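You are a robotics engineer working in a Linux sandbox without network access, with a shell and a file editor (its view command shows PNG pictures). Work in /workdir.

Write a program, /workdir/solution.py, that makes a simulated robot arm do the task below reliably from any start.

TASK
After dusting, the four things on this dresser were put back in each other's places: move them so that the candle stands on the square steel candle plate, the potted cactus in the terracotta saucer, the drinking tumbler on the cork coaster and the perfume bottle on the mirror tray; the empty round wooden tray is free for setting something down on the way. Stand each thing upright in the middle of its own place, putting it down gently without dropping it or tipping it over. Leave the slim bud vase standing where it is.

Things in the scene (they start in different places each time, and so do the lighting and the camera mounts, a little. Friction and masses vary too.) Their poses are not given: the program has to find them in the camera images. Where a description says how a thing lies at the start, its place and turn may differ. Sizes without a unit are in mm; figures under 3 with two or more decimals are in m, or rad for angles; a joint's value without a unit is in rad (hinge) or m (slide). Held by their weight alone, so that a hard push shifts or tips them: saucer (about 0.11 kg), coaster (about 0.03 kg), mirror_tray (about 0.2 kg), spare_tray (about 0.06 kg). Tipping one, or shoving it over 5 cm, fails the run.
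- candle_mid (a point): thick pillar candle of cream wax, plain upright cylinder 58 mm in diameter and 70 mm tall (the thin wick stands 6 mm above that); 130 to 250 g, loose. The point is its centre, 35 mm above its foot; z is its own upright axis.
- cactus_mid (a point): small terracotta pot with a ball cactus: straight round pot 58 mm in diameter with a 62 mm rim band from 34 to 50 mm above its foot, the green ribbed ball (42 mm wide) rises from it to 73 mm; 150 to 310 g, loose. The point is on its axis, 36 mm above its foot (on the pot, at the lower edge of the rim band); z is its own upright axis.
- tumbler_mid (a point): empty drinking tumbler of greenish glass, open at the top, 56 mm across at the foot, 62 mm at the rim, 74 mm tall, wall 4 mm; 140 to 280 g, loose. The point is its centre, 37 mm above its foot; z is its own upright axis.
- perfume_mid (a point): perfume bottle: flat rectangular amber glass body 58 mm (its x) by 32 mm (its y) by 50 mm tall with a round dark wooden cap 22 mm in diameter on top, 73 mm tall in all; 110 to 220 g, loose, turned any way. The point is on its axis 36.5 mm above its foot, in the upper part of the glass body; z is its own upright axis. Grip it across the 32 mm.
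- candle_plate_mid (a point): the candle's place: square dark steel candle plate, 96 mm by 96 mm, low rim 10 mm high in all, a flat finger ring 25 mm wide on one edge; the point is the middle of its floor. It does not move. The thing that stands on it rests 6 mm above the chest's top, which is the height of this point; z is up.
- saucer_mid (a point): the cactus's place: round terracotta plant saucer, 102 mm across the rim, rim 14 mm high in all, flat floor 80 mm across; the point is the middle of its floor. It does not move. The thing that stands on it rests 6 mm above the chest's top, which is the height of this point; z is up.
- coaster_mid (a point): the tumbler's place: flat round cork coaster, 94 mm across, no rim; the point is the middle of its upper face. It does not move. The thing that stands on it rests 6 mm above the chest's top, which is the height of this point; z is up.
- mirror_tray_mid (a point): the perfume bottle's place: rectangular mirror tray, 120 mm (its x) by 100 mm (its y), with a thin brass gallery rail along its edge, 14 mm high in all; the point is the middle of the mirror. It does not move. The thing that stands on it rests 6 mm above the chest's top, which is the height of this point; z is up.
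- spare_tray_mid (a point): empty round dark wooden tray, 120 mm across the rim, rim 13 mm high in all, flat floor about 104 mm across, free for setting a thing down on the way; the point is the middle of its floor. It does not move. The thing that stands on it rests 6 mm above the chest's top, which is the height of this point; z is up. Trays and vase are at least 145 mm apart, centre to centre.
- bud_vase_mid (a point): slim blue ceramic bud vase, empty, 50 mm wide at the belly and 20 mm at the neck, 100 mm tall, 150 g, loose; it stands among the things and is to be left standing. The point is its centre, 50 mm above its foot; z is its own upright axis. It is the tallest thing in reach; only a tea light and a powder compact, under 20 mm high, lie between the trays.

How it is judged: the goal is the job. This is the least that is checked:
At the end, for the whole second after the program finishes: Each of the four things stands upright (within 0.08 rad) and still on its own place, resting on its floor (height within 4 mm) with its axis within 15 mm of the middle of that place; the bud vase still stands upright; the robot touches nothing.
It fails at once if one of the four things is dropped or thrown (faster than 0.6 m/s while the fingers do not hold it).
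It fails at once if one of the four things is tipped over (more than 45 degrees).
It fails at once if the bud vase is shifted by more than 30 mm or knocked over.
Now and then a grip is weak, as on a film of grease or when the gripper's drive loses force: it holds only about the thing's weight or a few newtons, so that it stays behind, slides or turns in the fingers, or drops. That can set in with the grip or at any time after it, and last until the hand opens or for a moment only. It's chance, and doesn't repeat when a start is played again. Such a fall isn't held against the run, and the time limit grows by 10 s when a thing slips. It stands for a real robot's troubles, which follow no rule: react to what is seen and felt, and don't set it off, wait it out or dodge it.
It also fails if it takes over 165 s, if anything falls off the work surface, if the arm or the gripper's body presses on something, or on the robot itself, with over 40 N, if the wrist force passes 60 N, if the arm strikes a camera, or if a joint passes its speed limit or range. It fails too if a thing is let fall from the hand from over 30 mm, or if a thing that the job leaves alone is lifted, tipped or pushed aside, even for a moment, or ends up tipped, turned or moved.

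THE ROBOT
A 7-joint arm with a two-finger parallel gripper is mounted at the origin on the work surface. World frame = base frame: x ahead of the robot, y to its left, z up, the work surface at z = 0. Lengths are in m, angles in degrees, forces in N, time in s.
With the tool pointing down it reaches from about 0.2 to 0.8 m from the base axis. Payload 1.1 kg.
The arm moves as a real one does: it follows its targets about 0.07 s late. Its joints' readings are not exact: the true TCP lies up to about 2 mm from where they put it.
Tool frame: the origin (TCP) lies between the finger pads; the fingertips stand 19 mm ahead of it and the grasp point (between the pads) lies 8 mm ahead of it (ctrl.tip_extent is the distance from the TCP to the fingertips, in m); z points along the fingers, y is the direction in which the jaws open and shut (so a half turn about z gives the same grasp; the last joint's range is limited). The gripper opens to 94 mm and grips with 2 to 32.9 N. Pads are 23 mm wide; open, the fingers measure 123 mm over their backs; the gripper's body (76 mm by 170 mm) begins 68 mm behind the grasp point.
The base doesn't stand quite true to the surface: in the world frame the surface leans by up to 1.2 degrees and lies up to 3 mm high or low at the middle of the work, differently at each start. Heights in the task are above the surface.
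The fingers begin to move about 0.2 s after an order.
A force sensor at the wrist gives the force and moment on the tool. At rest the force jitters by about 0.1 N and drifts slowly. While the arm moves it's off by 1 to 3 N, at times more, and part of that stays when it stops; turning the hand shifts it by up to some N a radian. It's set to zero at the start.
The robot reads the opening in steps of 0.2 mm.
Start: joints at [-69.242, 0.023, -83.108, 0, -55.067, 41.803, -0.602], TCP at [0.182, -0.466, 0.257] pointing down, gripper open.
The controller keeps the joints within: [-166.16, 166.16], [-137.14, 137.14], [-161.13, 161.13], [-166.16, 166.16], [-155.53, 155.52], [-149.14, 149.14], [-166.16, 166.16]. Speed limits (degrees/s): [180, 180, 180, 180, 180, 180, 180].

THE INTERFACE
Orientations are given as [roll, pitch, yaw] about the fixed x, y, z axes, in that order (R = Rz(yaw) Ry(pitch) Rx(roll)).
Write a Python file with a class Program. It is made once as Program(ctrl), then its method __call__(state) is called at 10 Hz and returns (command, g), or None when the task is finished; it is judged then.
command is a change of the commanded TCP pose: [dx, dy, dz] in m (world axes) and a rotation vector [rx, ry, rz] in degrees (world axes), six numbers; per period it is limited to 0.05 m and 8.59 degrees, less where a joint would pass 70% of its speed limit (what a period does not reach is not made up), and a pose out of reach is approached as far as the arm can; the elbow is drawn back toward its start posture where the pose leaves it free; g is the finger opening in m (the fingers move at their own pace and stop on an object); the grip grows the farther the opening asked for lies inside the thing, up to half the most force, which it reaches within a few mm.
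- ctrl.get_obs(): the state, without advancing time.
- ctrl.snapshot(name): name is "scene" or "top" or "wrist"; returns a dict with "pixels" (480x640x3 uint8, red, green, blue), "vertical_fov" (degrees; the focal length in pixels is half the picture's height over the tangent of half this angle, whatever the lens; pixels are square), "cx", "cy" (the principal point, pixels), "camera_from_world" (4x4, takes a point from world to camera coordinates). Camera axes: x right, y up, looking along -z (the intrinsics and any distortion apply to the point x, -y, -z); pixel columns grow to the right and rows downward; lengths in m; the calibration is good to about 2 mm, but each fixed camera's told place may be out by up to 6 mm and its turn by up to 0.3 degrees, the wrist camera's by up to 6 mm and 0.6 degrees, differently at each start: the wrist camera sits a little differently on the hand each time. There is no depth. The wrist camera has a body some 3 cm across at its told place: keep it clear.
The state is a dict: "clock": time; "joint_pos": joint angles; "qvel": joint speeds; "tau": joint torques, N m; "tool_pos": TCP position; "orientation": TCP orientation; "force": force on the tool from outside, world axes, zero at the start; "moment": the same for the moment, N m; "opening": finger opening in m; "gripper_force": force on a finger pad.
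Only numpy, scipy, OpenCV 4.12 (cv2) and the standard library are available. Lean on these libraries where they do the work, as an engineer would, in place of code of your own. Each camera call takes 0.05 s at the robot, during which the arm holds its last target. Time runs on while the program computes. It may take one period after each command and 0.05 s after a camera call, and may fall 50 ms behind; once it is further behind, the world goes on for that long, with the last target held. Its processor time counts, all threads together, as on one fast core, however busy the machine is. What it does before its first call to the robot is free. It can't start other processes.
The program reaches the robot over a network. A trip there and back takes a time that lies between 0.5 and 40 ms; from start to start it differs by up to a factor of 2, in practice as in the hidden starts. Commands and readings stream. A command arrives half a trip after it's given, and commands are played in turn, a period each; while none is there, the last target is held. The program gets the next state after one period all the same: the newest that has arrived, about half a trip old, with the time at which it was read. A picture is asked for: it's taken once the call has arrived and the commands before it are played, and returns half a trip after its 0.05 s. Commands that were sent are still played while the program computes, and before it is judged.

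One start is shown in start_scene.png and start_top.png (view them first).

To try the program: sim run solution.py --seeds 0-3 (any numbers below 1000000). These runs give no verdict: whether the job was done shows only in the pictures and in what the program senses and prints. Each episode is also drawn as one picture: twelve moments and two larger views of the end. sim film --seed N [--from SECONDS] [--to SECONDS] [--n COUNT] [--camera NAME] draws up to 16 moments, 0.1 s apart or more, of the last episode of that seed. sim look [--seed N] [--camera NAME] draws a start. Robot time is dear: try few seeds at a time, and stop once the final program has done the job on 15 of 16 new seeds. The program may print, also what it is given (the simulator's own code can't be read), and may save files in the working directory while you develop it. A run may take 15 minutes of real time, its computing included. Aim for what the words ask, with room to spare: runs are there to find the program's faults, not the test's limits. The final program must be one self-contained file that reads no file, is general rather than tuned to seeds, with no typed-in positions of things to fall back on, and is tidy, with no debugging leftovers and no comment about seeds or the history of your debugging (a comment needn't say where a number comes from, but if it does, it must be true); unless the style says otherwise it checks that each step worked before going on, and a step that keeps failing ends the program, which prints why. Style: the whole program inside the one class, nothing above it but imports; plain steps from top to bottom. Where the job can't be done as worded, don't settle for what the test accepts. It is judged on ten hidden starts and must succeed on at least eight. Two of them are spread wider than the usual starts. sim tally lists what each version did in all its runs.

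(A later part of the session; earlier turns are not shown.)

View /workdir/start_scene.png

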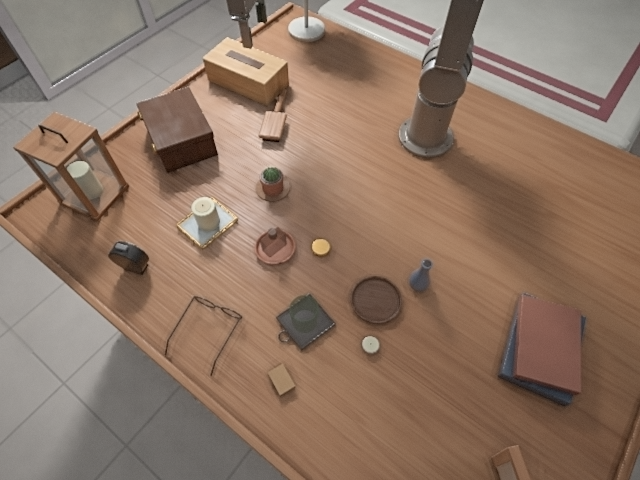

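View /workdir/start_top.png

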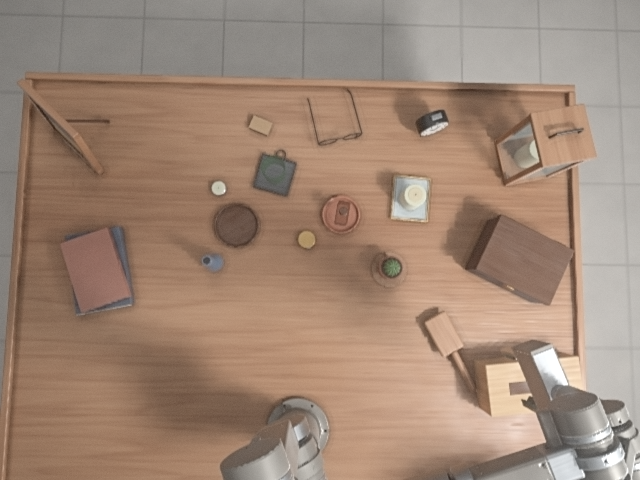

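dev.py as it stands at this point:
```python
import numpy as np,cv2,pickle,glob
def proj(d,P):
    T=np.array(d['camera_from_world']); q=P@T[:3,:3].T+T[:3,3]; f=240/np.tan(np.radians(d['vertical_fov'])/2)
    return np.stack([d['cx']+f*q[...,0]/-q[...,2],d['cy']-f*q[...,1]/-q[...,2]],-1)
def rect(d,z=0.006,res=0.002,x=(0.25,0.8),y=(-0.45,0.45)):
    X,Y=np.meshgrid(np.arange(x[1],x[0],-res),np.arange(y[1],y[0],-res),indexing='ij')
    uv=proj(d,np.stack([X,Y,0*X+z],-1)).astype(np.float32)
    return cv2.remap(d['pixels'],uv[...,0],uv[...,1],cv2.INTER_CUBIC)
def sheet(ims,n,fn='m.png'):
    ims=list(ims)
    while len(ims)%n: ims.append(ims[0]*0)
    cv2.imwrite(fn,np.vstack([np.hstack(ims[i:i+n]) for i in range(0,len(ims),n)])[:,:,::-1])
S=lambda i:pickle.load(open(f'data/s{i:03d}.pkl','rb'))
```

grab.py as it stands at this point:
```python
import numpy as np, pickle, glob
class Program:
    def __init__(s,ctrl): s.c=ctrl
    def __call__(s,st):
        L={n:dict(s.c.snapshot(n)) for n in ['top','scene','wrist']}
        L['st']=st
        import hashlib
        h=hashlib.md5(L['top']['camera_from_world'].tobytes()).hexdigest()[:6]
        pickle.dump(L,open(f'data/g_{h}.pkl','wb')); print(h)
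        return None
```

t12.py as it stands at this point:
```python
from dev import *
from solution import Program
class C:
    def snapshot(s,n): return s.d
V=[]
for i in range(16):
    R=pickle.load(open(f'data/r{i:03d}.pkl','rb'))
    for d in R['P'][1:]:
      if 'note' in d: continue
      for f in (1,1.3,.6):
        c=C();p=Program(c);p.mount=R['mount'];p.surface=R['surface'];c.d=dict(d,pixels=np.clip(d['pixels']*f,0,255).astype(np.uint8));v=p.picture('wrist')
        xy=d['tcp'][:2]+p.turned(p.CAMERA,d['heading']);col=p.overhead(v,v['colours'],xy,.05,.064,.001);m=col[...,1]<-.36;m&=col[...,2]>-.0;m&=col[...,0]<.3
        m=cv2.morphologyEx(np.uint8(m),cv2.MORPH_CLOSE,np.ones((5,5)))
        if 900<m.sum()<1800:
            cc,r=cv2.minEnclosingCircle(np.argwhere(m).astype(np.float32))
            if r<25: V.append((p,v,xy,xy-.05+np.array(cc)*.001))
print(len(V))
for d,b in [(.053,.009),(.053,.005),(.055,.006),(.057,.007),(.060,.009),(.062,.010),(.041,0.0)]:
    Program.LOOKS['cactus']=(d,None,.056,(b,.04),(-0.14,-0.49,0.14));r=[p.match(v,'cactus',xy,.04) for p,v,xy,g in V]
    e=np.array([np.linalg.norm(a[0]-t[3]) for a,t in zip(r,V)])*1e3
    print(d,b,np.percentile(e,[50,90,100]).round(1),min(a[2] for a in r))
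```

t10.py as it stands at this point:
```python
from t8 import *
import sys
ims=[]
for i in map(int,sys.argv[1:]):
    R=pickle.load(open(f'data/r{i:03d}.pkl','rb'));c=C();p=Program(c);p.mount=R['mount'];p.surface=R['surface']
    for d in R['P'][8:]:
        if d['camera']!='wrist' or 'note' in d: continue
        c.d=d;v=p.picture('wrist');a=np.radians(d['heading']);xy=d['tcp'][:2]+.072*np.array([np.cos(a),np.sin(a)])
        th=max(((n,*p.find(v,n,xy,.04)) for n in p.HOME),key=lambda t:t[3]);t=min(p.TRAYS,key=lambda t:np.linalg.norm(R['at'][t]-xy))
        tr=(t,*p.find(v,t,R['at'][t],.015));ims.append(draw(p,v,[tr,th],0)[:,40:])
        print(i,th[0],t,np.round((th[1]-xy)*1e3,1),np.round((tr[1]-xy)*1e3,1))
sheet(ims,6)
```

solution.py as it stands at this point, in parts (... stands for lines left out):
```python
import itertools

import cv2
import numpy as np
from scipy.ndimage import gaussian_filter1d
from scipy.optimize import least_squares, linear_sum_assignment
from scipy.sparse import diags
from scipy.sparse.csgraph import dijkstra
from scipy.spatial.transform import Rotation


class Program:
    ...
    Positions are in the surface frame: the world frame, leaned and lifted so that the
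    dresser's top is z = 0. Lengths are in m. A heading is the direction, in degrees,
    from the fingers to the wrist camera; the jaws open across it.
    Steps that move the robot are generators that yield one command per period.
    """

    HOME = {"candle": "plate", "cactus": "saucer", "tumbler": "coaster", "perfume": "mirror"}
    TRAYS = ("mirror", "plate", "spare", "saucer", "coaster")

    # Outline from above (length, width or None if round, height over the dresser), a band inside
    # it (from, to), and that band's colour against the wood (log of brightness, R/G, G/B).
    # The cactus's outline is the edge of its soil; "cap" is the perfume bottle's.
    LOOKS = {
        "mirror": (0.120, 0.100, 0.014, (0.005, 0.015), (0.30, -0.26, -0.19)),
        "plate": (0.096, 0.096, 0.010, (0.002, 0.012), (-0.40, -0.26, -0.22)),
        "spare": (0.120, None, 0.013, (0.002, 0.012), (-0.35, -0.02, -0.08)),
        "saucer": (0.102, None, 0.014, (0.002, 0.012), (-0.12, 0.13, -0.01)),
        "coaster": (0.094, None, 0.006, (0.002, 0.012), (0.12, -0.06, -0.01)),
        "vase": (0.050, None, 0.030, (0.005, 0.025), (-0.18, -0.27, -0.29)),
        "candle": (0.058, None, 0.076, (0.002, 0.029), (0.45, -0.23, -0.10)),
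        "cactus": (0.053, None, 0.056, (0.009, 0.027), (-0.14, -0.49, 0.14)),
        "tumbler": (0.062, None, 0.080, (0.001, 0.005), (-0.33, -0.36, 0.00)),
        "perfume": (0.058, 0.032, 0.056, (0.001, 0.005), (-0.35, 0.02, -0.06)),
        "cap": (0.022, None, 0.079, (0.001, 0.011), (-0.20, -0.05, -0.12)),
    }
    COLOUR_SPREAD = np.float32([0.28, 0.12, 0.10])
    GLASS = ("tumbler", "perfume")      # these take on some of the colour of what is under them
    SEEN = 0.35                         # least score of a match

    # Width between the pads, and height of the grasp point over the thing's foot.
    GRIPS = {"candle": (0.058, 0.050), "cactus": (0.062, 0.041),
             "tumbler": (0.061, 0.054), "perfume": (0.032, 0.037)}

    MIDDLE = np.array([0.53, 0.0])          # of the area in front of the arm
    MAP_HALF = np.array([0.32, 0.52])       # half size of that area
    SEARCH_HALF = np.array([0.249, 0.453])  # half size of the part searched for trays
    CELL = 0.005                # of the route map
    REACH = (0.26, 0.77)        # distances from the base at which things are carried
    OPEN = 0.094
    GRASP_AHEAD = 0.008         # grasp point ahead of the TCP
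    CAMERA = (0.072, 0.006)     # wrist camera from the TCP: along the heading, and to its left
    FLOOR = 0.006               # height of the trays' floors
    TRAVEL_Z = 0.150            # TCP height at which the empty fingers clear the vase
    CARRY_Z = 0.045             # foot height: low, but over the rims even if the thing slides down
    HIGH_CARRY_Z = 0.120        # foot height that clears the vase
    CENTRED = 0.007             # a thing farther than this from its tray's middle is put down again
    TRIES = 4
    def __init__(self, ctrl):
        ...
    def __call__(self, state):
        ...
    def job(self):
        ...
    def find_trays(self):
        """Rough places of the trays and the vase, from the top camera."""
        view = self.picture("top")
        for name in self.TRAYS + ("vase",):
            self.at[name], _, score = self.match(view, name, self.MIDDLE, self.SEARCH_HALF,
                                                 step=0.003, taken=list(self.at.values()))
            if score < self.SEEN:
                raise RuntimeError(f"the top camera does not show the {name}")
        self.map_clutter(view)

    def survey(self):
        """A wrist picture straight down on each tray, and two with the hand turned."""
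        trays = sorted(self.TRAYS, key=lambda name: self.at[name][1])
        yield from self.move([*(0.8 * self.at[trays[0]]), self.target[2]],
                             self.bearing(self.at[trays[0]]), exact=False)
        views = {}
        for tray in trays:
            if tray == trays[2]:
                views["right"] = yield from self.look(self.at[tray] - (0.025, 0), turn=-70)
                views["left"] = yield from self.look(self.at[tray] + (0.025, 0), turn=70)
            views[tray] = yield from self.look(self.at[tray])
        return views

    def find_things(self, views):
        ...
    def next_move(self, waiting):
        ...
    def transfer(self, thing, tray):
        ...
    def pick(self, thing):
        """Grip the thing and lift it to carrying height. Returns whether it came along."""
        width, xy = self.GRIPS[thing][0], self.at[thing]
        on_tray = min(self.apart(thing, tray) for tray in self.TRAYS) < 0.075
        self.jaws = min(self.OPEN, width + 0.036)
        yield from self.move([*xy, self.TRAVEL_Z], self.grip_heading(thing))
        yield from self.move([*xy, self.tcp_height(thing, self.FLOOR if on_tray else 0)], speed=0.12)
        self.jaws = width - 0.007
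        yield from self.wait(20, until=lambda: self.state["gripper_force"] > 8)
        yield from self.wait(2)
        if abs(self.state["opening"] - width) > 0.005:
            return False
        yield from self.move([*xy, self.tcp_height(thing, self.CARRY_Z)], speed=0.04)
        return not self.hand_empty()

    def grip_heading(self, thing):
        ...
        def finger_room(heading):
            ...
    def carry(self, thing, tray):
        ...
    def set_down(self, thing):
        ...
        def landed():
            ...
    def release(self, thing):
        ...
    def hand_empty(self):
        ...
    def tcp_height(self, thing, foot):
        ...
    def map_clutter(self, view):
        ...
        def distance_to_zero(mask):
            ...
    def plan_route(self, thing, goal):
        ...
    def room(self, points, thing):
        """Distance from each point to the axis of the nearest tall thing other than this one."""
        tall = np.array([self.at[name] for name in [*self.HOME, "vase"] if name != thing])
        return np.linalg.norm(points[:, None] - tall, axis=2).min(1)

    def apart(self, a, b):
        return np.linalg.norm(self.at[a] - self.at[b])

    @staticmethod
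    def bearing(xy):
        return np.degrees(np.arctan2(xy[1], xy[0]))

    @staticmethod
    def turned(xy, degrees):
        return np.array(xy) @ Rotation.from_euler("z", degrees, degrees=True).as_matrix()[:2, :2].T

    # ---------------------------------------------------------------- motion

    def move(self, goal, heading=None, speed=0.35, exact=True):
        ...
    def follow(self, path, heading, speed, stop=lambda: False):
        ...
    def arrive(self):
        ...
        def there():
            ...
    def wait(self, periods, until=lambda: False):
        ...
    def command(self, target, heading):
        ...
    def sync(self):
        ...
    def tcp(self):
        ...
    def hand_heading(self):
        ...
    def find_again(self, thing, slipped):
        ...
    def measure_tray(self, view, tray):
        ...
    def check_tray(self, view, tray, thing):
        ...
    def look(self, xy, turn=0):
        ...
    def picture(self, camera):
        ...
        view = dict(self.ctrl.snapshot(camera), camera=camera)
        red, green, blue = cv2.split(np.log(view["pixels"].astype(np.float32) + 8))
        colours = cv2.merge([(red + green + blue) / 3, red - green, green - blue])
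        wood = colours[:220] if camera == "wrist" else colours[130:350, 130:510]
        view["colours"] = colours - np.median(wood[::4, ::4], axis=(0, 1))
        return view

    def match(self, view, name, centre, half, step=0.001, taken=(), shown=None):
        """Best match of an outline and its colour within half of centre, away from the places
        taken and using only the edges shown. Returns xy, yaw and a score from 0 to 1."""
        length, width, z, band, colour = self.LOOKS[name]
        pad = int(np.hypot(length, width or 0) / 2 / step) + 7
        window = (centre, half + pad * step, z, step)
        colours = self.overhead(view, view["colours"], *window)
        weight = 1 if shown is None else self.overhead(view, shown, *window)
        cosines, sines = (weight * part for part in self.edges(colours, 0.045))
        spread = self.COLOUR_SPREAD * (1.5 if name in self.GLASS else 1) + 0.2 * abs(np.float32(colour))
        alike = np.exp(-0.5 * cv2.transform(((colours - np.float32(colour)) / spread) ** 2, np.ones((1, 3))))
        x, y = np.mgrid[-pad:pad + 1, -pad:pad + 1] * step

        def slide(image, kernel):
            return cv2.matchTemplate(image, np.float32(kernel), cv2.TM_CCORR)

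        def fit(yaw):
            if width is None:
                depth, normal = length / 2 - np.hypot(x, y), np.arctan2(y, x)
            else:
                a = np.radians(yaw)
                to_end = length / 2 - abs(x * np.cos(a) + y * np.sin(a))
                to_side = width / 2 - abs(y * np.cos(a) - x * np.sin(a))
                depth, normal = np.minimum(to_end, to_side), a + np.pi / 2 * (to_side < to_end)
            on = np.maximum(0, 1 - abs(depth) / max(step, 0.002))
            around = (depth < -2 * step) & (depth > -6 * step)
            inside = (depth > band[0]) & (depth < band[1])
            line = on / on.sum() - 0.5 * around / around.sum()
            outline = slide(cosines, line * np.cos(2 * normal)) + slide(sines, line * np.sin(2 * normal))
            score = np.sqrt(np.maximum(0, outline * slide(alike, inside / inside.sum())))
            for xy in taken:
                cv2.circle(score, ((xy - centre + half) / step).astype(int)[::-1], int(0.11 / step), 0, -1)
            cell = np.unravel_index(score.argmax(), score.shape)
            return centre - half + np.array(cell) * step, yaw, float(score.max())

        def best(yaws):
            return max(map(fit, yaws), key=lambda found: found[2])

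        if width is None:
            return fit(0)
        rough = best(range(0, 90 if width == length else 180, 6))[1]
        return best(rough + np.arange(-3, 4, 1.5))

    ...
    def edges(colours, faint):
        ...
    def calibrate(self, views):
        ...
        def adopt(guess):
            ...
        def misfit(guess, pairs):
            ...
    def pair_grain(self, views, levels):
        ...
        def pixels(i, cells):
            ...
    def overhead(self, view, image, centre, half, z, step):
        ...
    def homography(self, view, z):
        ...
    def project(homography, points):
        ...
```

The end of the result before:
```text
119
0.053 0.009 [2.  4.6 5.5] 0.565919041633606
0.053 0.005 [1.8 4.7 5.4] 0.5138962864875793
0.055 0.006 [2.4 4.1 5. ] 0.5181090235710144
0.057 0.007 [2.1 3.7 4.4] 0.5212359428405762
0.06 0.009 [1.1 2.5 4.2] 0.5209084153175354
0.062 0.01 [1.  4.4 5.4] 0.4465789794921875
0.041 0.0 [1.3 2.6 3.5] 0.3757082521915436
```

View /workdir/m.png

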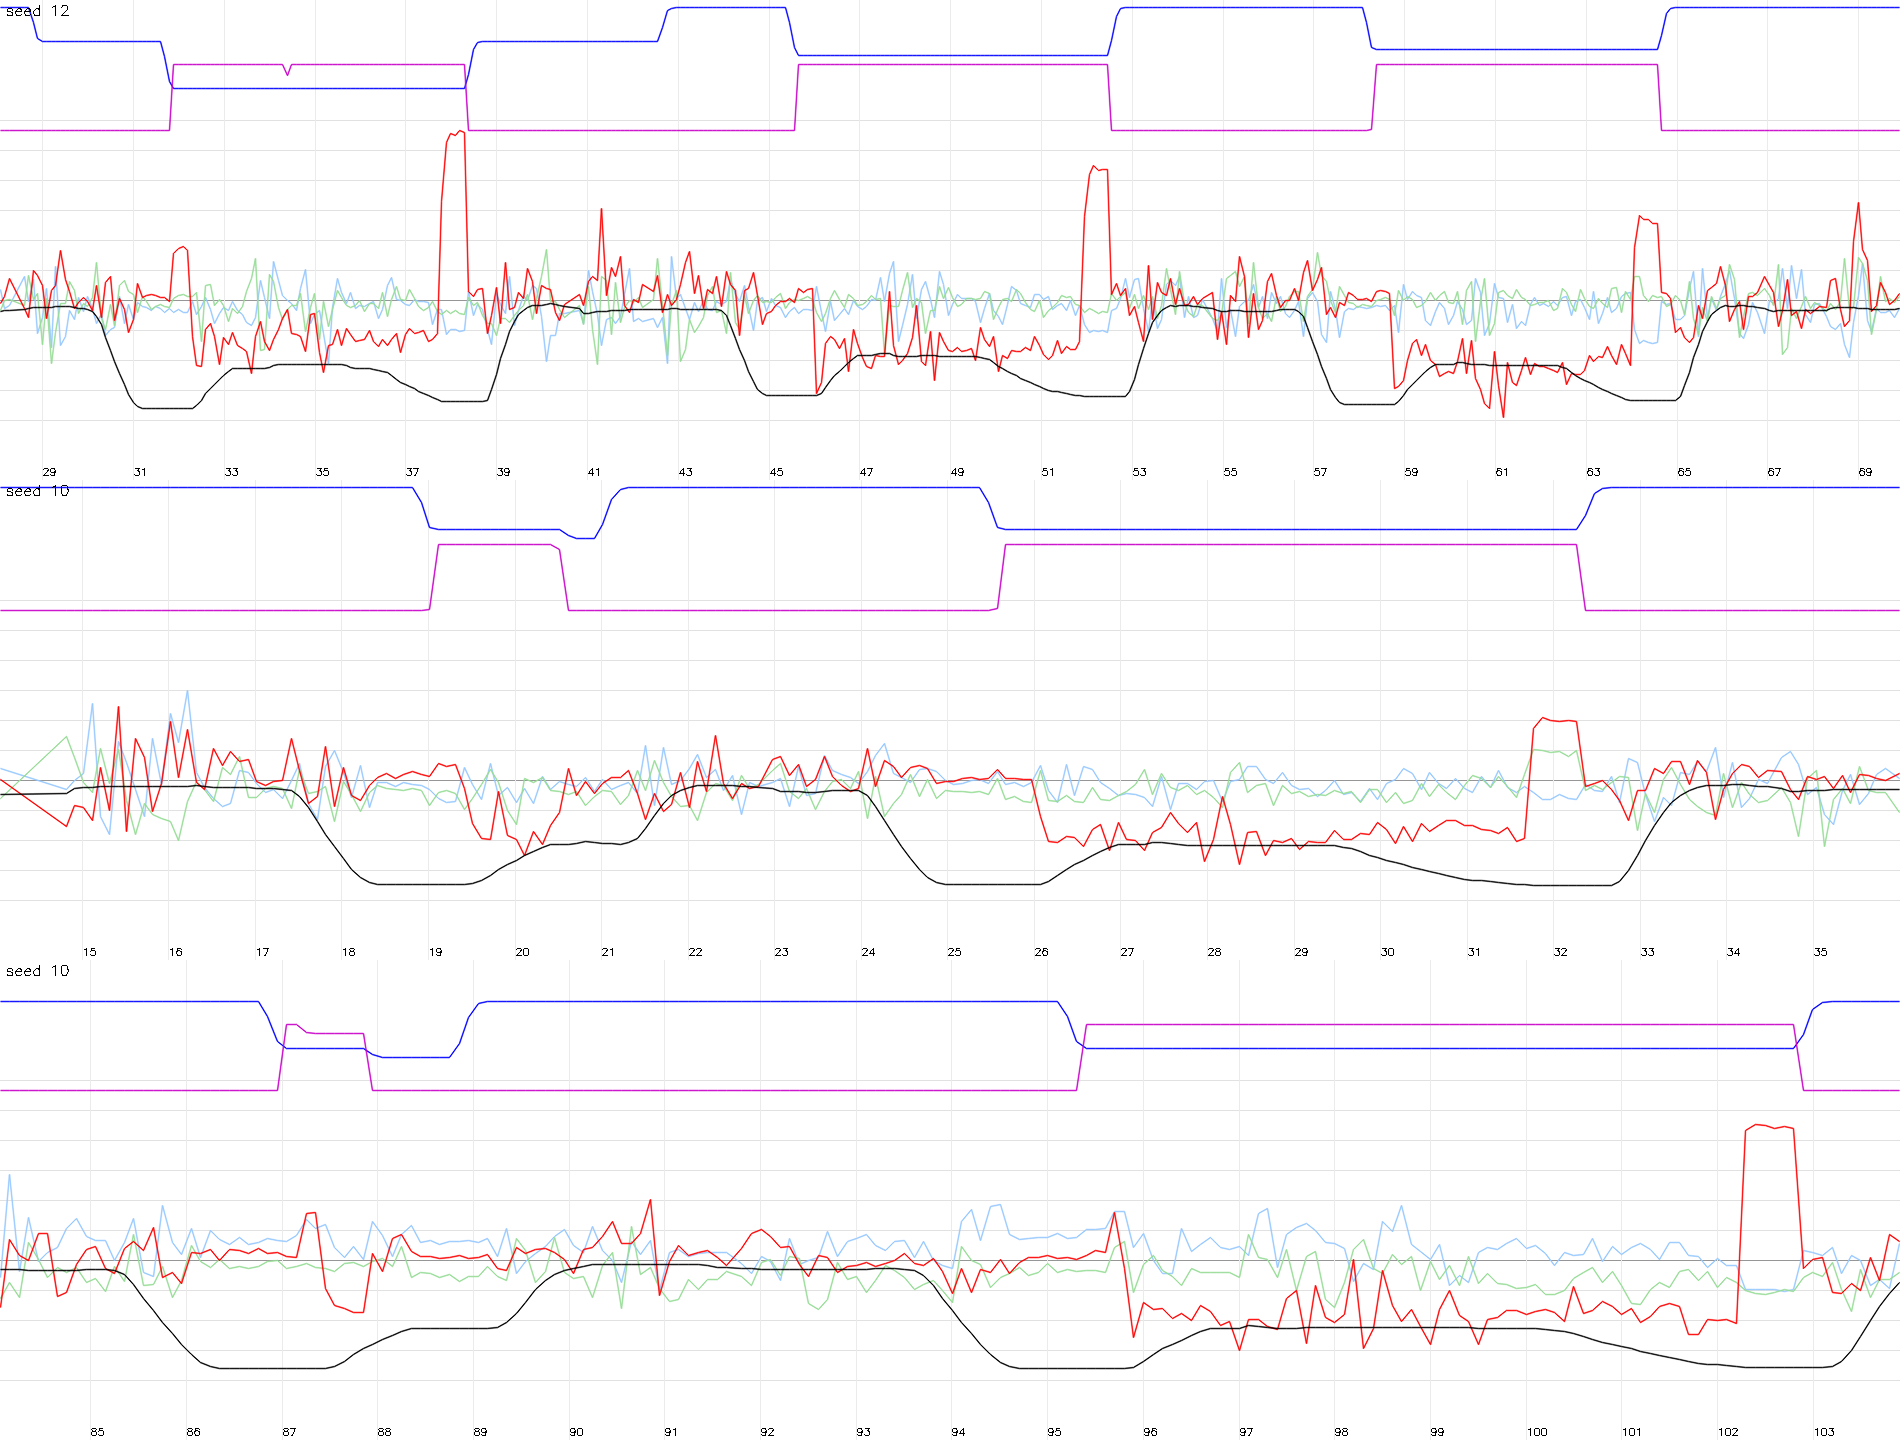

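```bash
cd /workdir; python3 - <<'E'
s=open('solution.py').read()
def rep(a,b):
    global s
    assert a in s,a
    s=s.replace(a,b)
rep('"cactus": (0.053, None, 0.056, (0.009, 0.027)','"cactus": (0.061, None, 0.056, (0.011, 0.031)')
rep("""    # The cactus's outline is the edge of its soil; "cap" is the perfume bottle's.
""","")
rep("""(-0.20, -0.05, -0.12)),
""","""(-0.20, -0.05, -0.12)),    # the perfume bottle's
""")
rep("""    SEEN = 0.35 ""","""    POT_WALL = 0.004                    # the cactus's outline is double: both edges of the pot's rim
    SEEN = 0.35 """)
rep("""            on = np.maximum(0, 1 - abs(depth) / max(step, 0.002))
""","""            off = np.minimum(abs(depth), abs(depth - self.POT_WALL)) if name == "cactus" else abs(depth)
            on = np.maximum(0, 1 - off / max(step, 0.002))
""")
open('solution.py','w').write(s)
t=open('t12.py').read().replace("[(.053,.009),(.053,.005),(.055,.006),(.057,.007),(.060,.009),(.062,.010),(.041,0.0)]","[(.061,.011),(.062,.011),(.060,.010)]");open('t12.py','w').write(t)
E
python3 t12.py; python3 t11.py 2 3 7 8 9| grep -E "cactus [0-9]+$|FAIL"
for s in $(seq 100 147); do sim look --seed $s --camera top; done | sed 's/picture: //' > looks.txt
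cat > t13.py <<'E'
from dev import *
from solution import Program
class C:
    def snapshot(s,n): return s.d
ims=[];ref=S(2)['top'];lo={}
for f in open('looks.txt').read().split():
    c=C();c.d=dict(ref,pixels=cv2.imread(f)[:,:,::-1].copy());p=Program(c);v=p.picture('top');im=c.d['pixels'].copy()
    for n in p.TRAYS+('vase',):
        xy,_,sc=p.match(v,n,p.MIDDLE,p.SEARCH_HALF,step=.003,taken=list(p.at.values()));p.at[n]=xy
        s2=p.match(v,n,p.MIDDLE,p.SEARCH_HALF,step=.003,taken=list(p.at.values()))[2];lo.setdefault(n,[]).append((round(sc-s2,2),round(sc,2),len(ims)))
        u=p.project(p.homography(v,.01),xy[None])[0].astype(int);cv2.putText(im,n[:3],u+(-12,-4),0,.45,(255,255,0));cv2.circle(im,u,2,(255,0,0),-1)
    ims.append(im[120:320,150:490])
for n in lo: print(n,sorted(lo[n])[:4])
sheet(ims,6)
E
python3 t13.py
```

View /workdir/m.png

```text
119
0.061 0.011 [0.8 1.3 1.6] 0.5393325686454773
0.062 0.011 [0.8 1.6 4. ] 0.5124240517616272
0.06 0.01 [0.9 1.6 2.6] 0.5555816292762756
mirror [(0.32, 0.77, 25), (0.4, 0.72, 44), (0.42, 0.76, 30), (0.42, 0.77, 4)]
plate [(0.29, 0.64, 22), (0.33, 0.69, 33), (0.34, 0.61, 34), (0.34, 0.67, 37)]
spare [(0.13, 0.63, 40), (0.18, 0.62, 32), (0.18, 0.63, 42), (0.19, 0.66, 27)]
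saucer [(0.08, 0.56, 17), (0.11, 0.57, 21), (0.11, 0.6, 25), (0.12, 0.57, 29)]
coaster [(0.0, 0.46, 37), (0.07, 0.51, 5), (0.08, 0.49, 17), (0.09, 0.56, 4)]
vase [(0.0, 0.59, 19), (0.02, 0.6, 18), (0.03, 0.62, 31), (0.06, 0.54, 22)]
```

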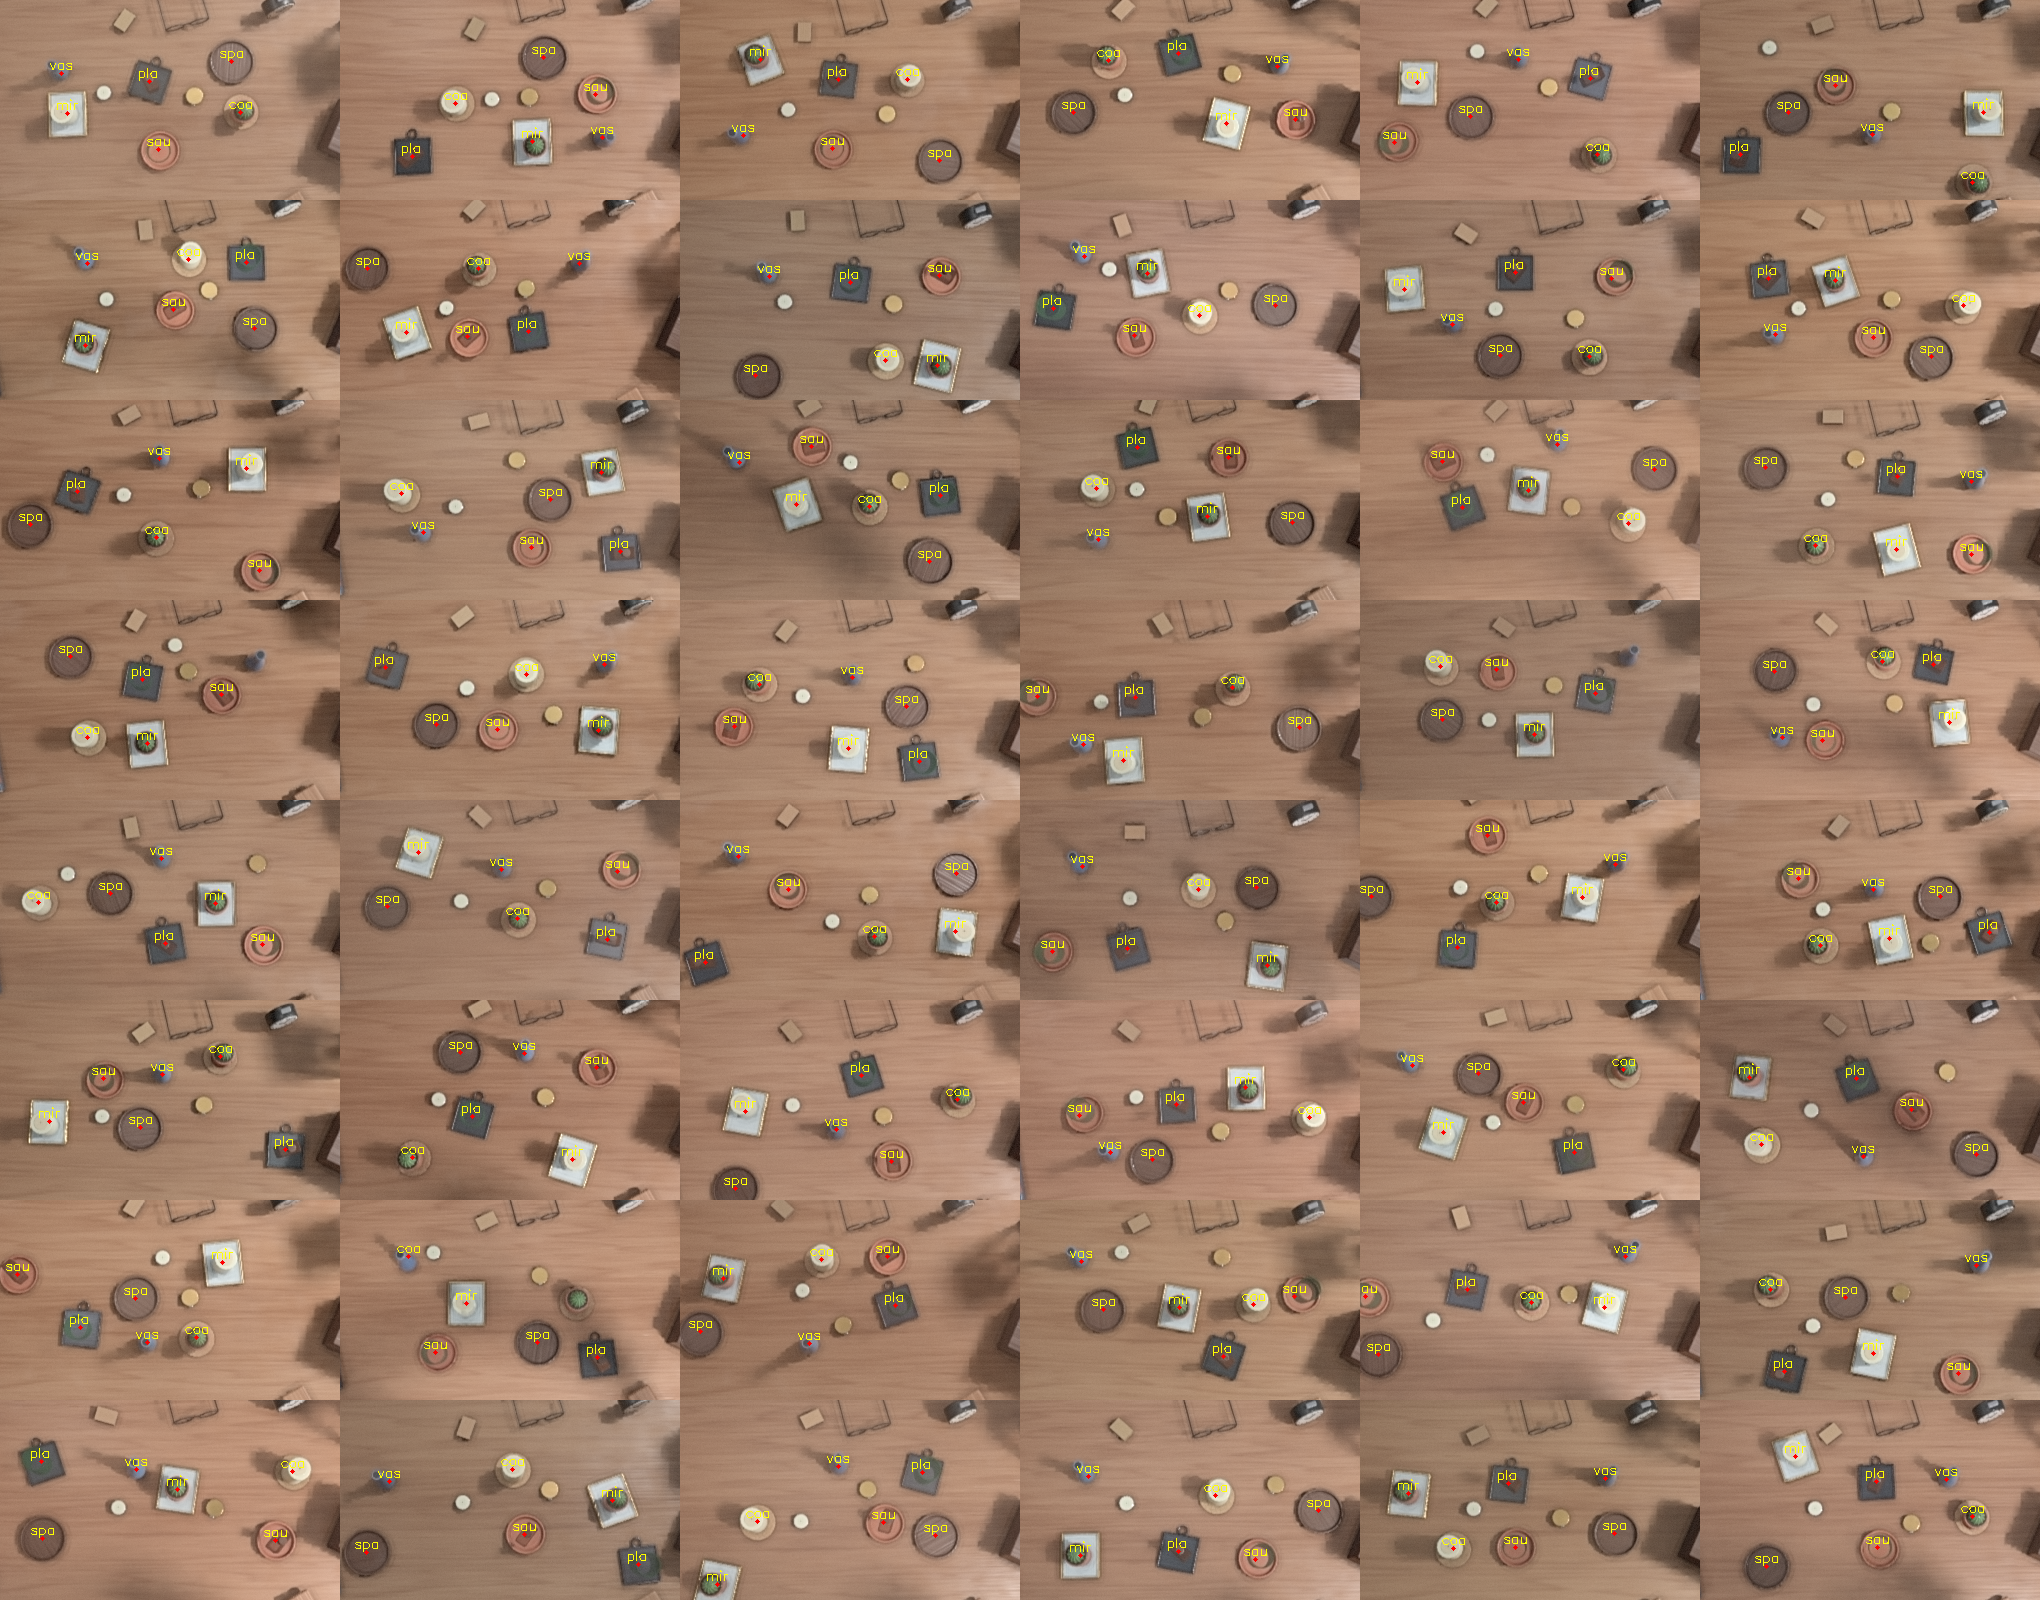

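```bash
cd /workdir; for s in 105 118 121 122 137 138 140 144; do sim run grab.py --seeds $s; done > grab.log;  python3 - <<'E'
import re,os
t=open('/workdir/grab.log').read()
for s,h in re.findall(r'seed (\d+): ran.*?printed:\s+(\w{6})',t,re.S): os.rename(f'/workdir/data/g_{h}.pkl',f'/workdir/data/s{int(s):03d}.pkl')
s=open('solution.py').read()
def sub(a,b,new):
    global s
    i=s.index(a);j=s.index(b,i);s=s[:i]+new+s[j:]
def rep(a,b):
    global s
    assert a in s,a
    s=s.replace(a,b)
rep('''        "candle": (0.058, None''','''        "neck": (0.020, None, 0.100, (0.000, 0.010), (-0.15, -0.25, -0.25)),   # the vase's
        "candle": (0.058, None''')
rep("    # the perfume bottle's","    # the perfume bottle's")
sub('        view = self.picture("top")','    def survey','''        view, step = self.picture("top"), 0.003
        maps = {name: self.score_maps(view, name, self.MIDDLE, self.SEARCH_HALF, step, self.yaws(name)).max(0)
                for name in self.LOOKS}
        # The two faintest need a second sign: a thing on the coaster, a neck over the vase's belly.
        any_thing = np.max([maps[thing] for thing in self.HOME], axis=0)
        maps["coaster"] = np.sqrt(maps["coaster"] * maximum_filter(any_thing, 11))
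        maps["vase"] = np.sqrt(maps["vase"] * maximum_filter(maps["neck"], 5))
        free = np.ones(any_thing.shape, np.uint8)
        for name in ("mirror", "plate", "spare", "saucer", "coaster", "vase"):  # the clearest first
            cell = np.unravel_index((maps[name] * free).argmax(), free.shape)
            if maps[name][cell] < self.SEEN:
                raise RuntimeError(f"the top camera does not show the {name}")
            self.at[name] = self.MIDDLE - self.SEARCH_HALF + step * np.array(cell)
            cv2.circle(free, np.array(cell)[::-1], int(0.11 / step), 0, -1)
        self.map_clutter(view)

''')
rep('for name in ("mirror", "plate", "spare", "saucer", "coaster", "vase"):  # the clearest first','for name in (*self.TRAYS, "vase"):')
rep('''"saucer", "coaster")
''','''"saucer", "coaster")   # the easiest to see first
''')
rep("import gaussian_filter1d","import gaussian_filter1d, maximum_filter")
sub('    def match(','        length, width, z, band','''    def match(self, view, name, centre, half, shown=None):
        """The best match within half of centre: its xy, its yaw and its score."""
        step, yaws = 0.001, self.yaws(name)
        scores = self.score_maps(view, name, centre, half, step, yaws, shown)
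        if len(yaws) > 1:
            yaws = yaws[scores.max((1, 2)).argmax()] + np.arange(-3, 4, 1.5)
            scores = self.score_maps(view, name, centre, half, step, yaws, shown)
        turn, *cell = np.unravel_index(scores.argmax(), scores.shape)
        return centre - half + step * np.array(cell), yaws[turn], scores.max()

    def yaws(self, name):
        length, width = self.LOOKS[name][:2]
        return np.arange(0, 1 if width is None else 90 if width == length else 180, 6)

    def score_maps(self, view, name, centre, half, step, yaws, shown=None):
        """For each yaw, a map of how well (0 to 1) the outline and its colour fit at each spot.
        Edges count only where the mask shown is 1."""
''')
rep("        def fit(yaw):\n","        maps = []\n        for yaw in yaws:\n")
sub("            score = np.sqrt(np.maximum(0, outline","    @staticmethod\n    def edges","""            maps.append(np.sqrt(np.maximum(0, outline * slide(alike, inside / inside.sum()))))
        return np.array(maps)

""")
rep("[0.249, 0.453]","[0.255, 0.486]")
open('solution.py','w').write(s)
E
cat > t13.py <<'E'
from dev import *
import os,time
src=open('solution.py').read().replace("            self.at[name] = self.MIDDLE - self.SEARCH_HALF + step * np.array(cell)\n            cv2.circle(free, np.array(cell)[::-1], int(0.11 / step), 0, -1)\n","            self.at[name] = self.MIDDLE - self.SEARCH_HALF + step * np.array(cell)\n            cv2.circle(free, np.array(cell)[::-1], int(0.11 / step), 0, -1);lo.setdefault(name,[]).append((round(float(maps[name][cell]-(maps[name]*free).max()),2),round(float(maps[name][cell]),2),seed))\n")
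lo={};exec(src)
class C:
    def snapshot(s,n): return s.d
ims=[];ref=S(2)['top'];F=open('looks.txt').read().split();A=[]
for seed in [*range(100,148),*range(24)]:
    c=C();real=os.path.exists(f'data/s{seed:03d}.pkl');c.d=S(seed)['top'] if real else dict(ref,pixels=cv2.imread(F[seed-100])[:,:,::-1].copy());p=Program(c);v=p.picture('top');im=c.d['pixels'].copy()
    t=time.process_time();p.find_trays();t=time.process_time()-t
    if real: A+=list(p.at.values())
    for n,xy in p.at.items():
        u=p.project(p.homography(v,.01),xy[None])[0].astype(int);cv2.putText(im,n[:3],u+(-12,-4),0,.45,(255,255,0));cv2.circle(im,u,2,(255,0,0),-1)
    if seed>=100: ims.append(im[120:330,140:480])
for n in lo: print(n,sorted(lo[n])[:4],min(a[1] for a in lo[n]))
A=np.array(A);print(t,A.min(0),A.max(0),np.linalg.norm(A,axis=1).min(),np.linalg.norm(A,axis=1).max())
sheet(ims,6)
E
python3 t13.py
```

View /workdir/m.png

```text
mirror [(0.3, 0.74, 125), (0.3, 0.75, 22), (0.37, 0.71, 14), (0.4, 0.68, 143)] 0.68
plate [(0.24, 0.59, 5), (0.24, 0.61, 134), (0.25, 0.6, 144), (0.26, 0.61, 125)] 0.59
spare [(0.16, 0.65, 5), (0.18, 0.62, 132), (0.18, 0.63, 142), (0.18, 0.66, 7)] 0.62
saucer [(0.08, 0.56, 117), (0.11, 0.6, 125), (0.12, 0.57, 121), (0.12, 0.57, 129)] 0.55
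coaster [(0.09, 0.54, 100), (0.11, 0.55, 117), (0.11, 0.59, 104), (0.12, 0.53, 17)] 0.53
vase [(0.22, 0.55, 18), (0.24, 0.58, 131), (0.25, 0.6, 112), (0.26, 0.56, 17)] 0.55
0.20696647899999832 [ 0.344 -0.393] [0.71  0.378] 0.42268191349997464 0.7377506353775645
```

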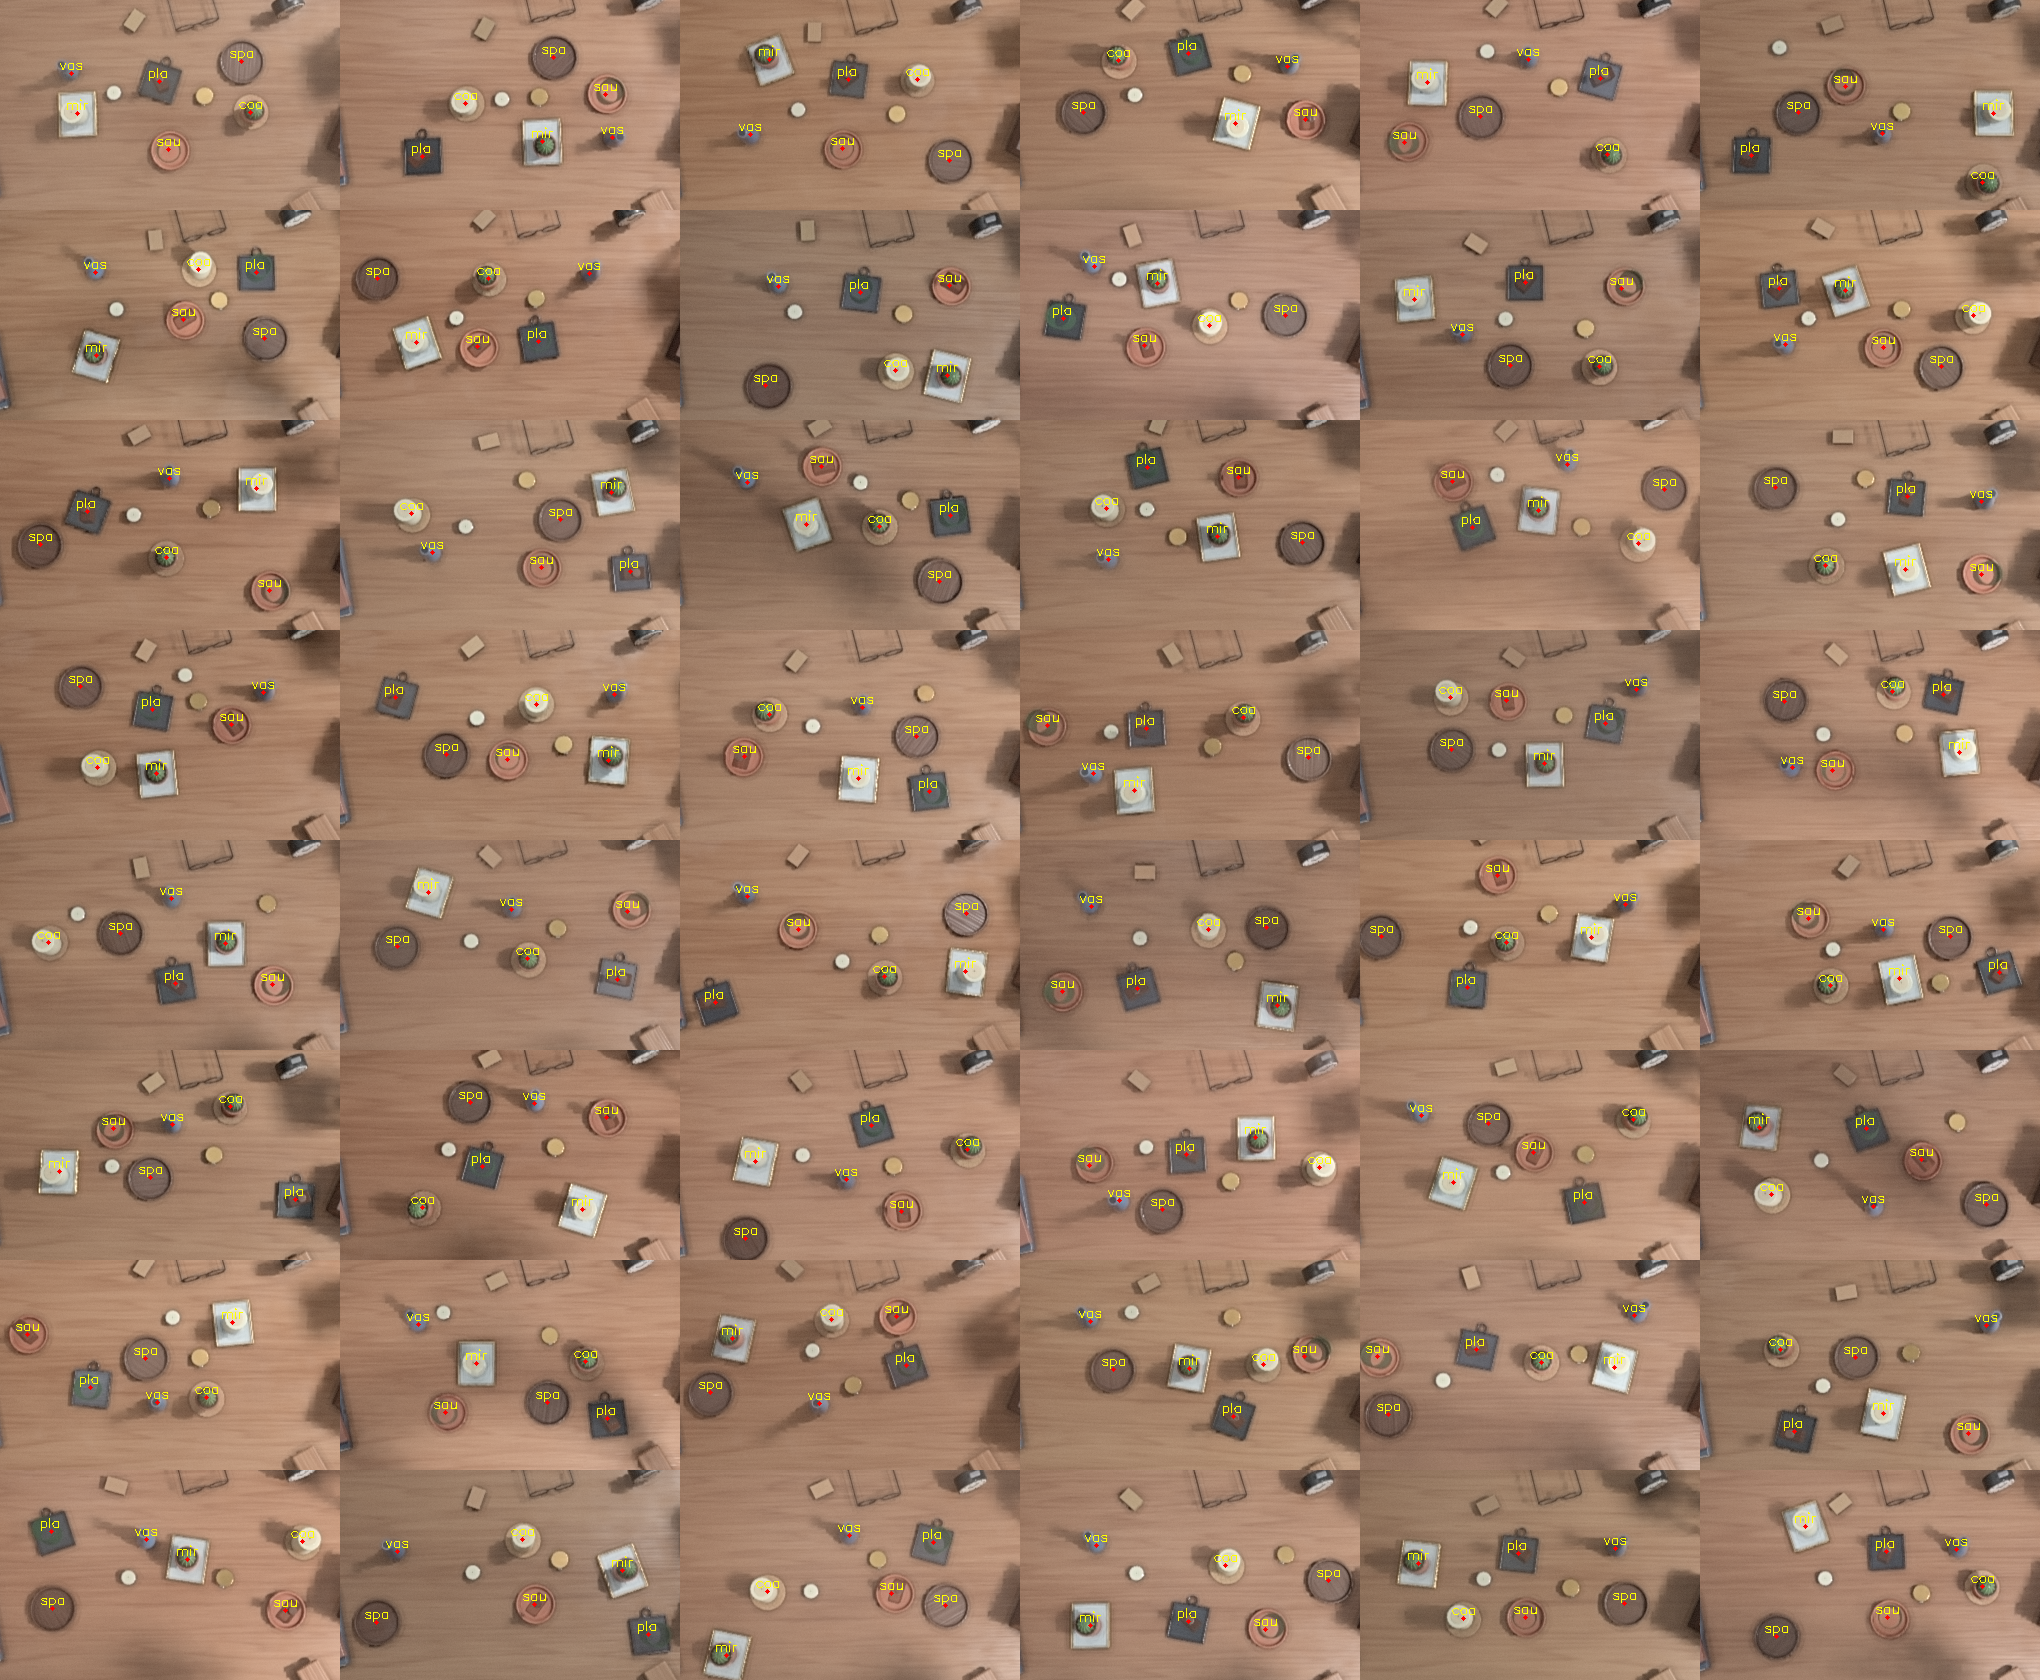

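```bash
cd /workdir; python3 - <<'E'
s=open('solution.py').read()
a='until=lambda: self.state["gripper_force"] > 8)\n        yield from self.wait(2)'
assert a in s
s=s.replace(a,'until=lambda: self.state["opening"] < width + 0.005)\n        yield from self.wait(3)')
open('solution.py','w').write(s)
from dev import *
from solution import Program
class C:
    def snapshot(s,n): return s.d
sc={};r=[];J=[]
for i in range(2,16):
    R=pickle.load(open(f'data/r{i:03d}.pkl','rb'));q=[np.linalg.norm(l['tcp'][:2]) for l in R['L']];r.append((round(min(q),2),round(max(q),2)));J+=[l['joint_pos'] for l in R['L']]
    if i<10: continue
    c=C();p=Program(c);p.mount=R['mount'];p.surface=R['surface']
    for d in R['P'][8:]:
        c.d=d;v=p.picture('wrist');xy=d['tcp'][:2]+p.turned(p.CAMERA,d['heading'])
        if max(p.match(v,n,xy,.02)[2] for n in p.HOME)<.5:
            t=min(p.TRAYS,key=lambda t:np.linalg.norm(R['at'][t]-xy));sc.setdefault(t,[]).append(round(float(p.match(v,t,xy,.04)[2]),2))
print(sc,np.array(r).T,np.min(J,0).round(),np.max(J,0).round())
E
awk 'length>110' solution.py | wc -l; sim run solution.py --seeds 200-207 | tee f1.log | cut -c1-140
```

```text
{'coaster': [0.72, 0.77, 0.71, 0.74, 0.67, 0.71], 'saucer': [0.64, 0.66, 0.66, 0.67, 0.68, 0.64], 'mirror': [0.73, 0.64, 0.72, 0.77, 0.76, 0.75], 'plate': [0.79, 0.7, 0.76, 0.79, 0.77, 0.79]} [[0.39 0.37 0.42 0.33 0.31 0.38 0.33 0.38 0.29 0.35 0.46 0.32 0.33 0.3 ]
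 [0.66 0.72 0.75 0.77 0.68 0.71 0.67 0.72 0.68 0.66 0.72 0.72 0.73 0.72]] [ -69.  -33. -128.   -1.  -65.   19.  -81.] [ 42.  50. -42.   1. -34.  54.  79.]
1
seed 200: ran (92.31 s, 1.32 s of it while the program computed)
  peaks (forces smoothed over 0.04 s; joint_speed as a share of its limit): {'wrist_N': 7.31, 'joint_speed': 0.49}
  printed:
    27.5 s: the tumbler stands 1 mm from the middle of the spare.
    41.7 s: the cactus stands 2 mm from the middle of the saucer.
    56.2 s: the perfume stands 1 mm from the middle of the mirror.
    70.9 s: the candle stands 1 mm from the middle of the plate.
    90.9 s: the tumbler stands 3 mm from the middle of the coaster.
    All four things are in their places at 90.9 s.
seed 201: ran (100.8 s, 1.39 s of it while the program computed)
  peaks (forces smoothed over 0.04 s; joint_speed as a share of its limit): {'wrist_N': 7.54, 'joint_speed': 0.49}
  printed:
    28.2 s: the perfume stands 3 mm from the middle of the spare.
    45.1 s: the candle stands 1 mm from the middle of the plate.
    63.1 s: the tumbler stands 2 mm from the middle of the coaster.
    70.3 s: the cactus is not in the hand.
    72.4 s: the cactus stands 179 mm from the middle of the saucer.
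    84.0 s: the cactus stands 4 mm from the middle of the saucer.
    99.2 s: the perfume stands 1 mm from the middle of the mirror.
    All four things are in their places at 99.2 s.
seed 202: ran (119.2 s, 1.39 s of it while the program computed)
  peaks (forces smoothed over 0.04 s; joint_speed as a share of its limit): {'wrist_N': 7.48, 'joint_speed': 0.44}
  printed:
    27.2 s: the cactus stands 1 mm from the middle of the spare.
    43.1 s: the tumbler stands 2 mm from the middle of the coaster.
    64.8 s: the cactus stands 2 mm from the middle of the saucer.
    81.1 s: the candle stands 1 mm from the middle of the spare.
    97.4 s: the perfume stands 1 mm from the middle of the mirror.
    117.8 s: the candle stands 1 mm from the middle of the plate.
    All four things are in their places at 117.8 s.
seed 203: ran (99.22 s, 1.39 s of it while the program computed)
  peaks (forces smoothed over 0.04 s; joint_speed as a share of its limit): {'wrist_N': 7.26, 'joint_speed': 0.65}
  printed:
    27.6 s: the tumbler stands 2 mm from the middle of the spare.
    44.5 s: the candle stands 1 mm from the middle of the plate.
    59.2 s: the perfume stands 1 mm from the middle of the mirror.
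    76.3 s: the cactus stands 3 mm from the middle of the saucer.
    97.8 s: the tumbler stands 2 mm from the middle of the coaster.
    All four things are in their places at 97.8 s.
seed 204: ran (114.11 s, 1.32 s of it while the program computed)
  peaks (forces smoothed over 0.04 s; joint_speed as a share of its limit): {'wrist_N': 7.41, 'joint_speed': 0.65}
  printed:
    28.2 s: the perfume stands 3 mm from the middle of the spare.
    43.2 s: the candle stands 1 mm from the middle of the plate.
    60.5 s: the perfume stands 1 mm from the middle of the mirror.
    76.9 s: the tumbler stands 1 mm from the middle of the spare.
    92.7 s: the cactus stands 3 mm from the middle of the saucer.
    112.8 s: the tumbler stands 3 mm from the middle of the coaster.
    All four things are in their places at 112.8 s.
seed 205: ran (93.48 s, 1.32 s of it while the program computed)
  peaks (forces smoothed over 0.04 s; joint_speed as a share of its limit): {'wrist_N': 8.0, 'joint_speed': 0.46}
  printed:
    26.4 s: the tumbler stands 1 mm from the middle of the spare.
    45.6 s: the cactus stands 2 mm from the middle of the saucer.
    61.3 s: the perfume stands 2 mm from the middle of the mirror.
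    74.7 s: the candle stands 1 mm from the middle of the plate.
    92.1 s: the tumbler stands 2 mm from the middle of the coaster.
    All four things are in their places at 92.1 s.
seed 206: ran (87.29 s, 1.33 s of it while the program computed)
  peaks (forces smoothed over 0.04 s; joint_speed as a share of its limit): {'wrist_N': 7.62, 'joint_speed': 0.56}
  printed:
    26.7 s: the tumbler stands 1 mm from the middle of the spare.
    41.3 s: the candle stands 0 mm from the middle of the plate.
    57.1 s: the perfume stands 2 mm from the middle of the mirror.
    72.7 s: the cactus stands 3 mm from the middle of the saucer.
    85.9 s: the tumbler stands 1 mm from the middle of the coaster.
    All four things are in their places at 85.9 s.
seed 207: ran (99.34 s, 1.32 s of it while the program computed)
  peaks (forces smoothed over 0.04 s; joint_speed as a share of its limit): {'wrist_N': 6.15, 'joint_speed': 0.52}
  printed:
    25.7 s: the cactus stands 2 mm from the middle of the spare.
    44.1 s: the tumbler stands 2 mm from the middle of the coaster.
    64.0 s: the candle stands 1 mm from the middle of the plate.
    80.0 s: the perfume stands 3 mm from the middle of the mirror.
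    98.0 s: the cactus stands 1 mm from the middle of the saucer.
    All four things are in their places at 98.0 s.
seed 200 drawn, picture: /workdir/pics/film_63_200.png
seed 201 drawn, picture: /workdir/pics/film_63_201.png
seed 202 drawn, picture: /workdir/pics/film_63_202.png
seed 203 drawn, picture: /workdir/pics/film_63_203.png
seed 204 drawn, picture: /workdir/pics/film_63_204.png
seed 205 drawn, picture: /workdir/pics/film_63_205.png
seed 206 drawn, picture: /workdir/pics/film_63_206.png
seed 207 drawn, picture: /workdir/pics/film_63_207.png
8 run
```

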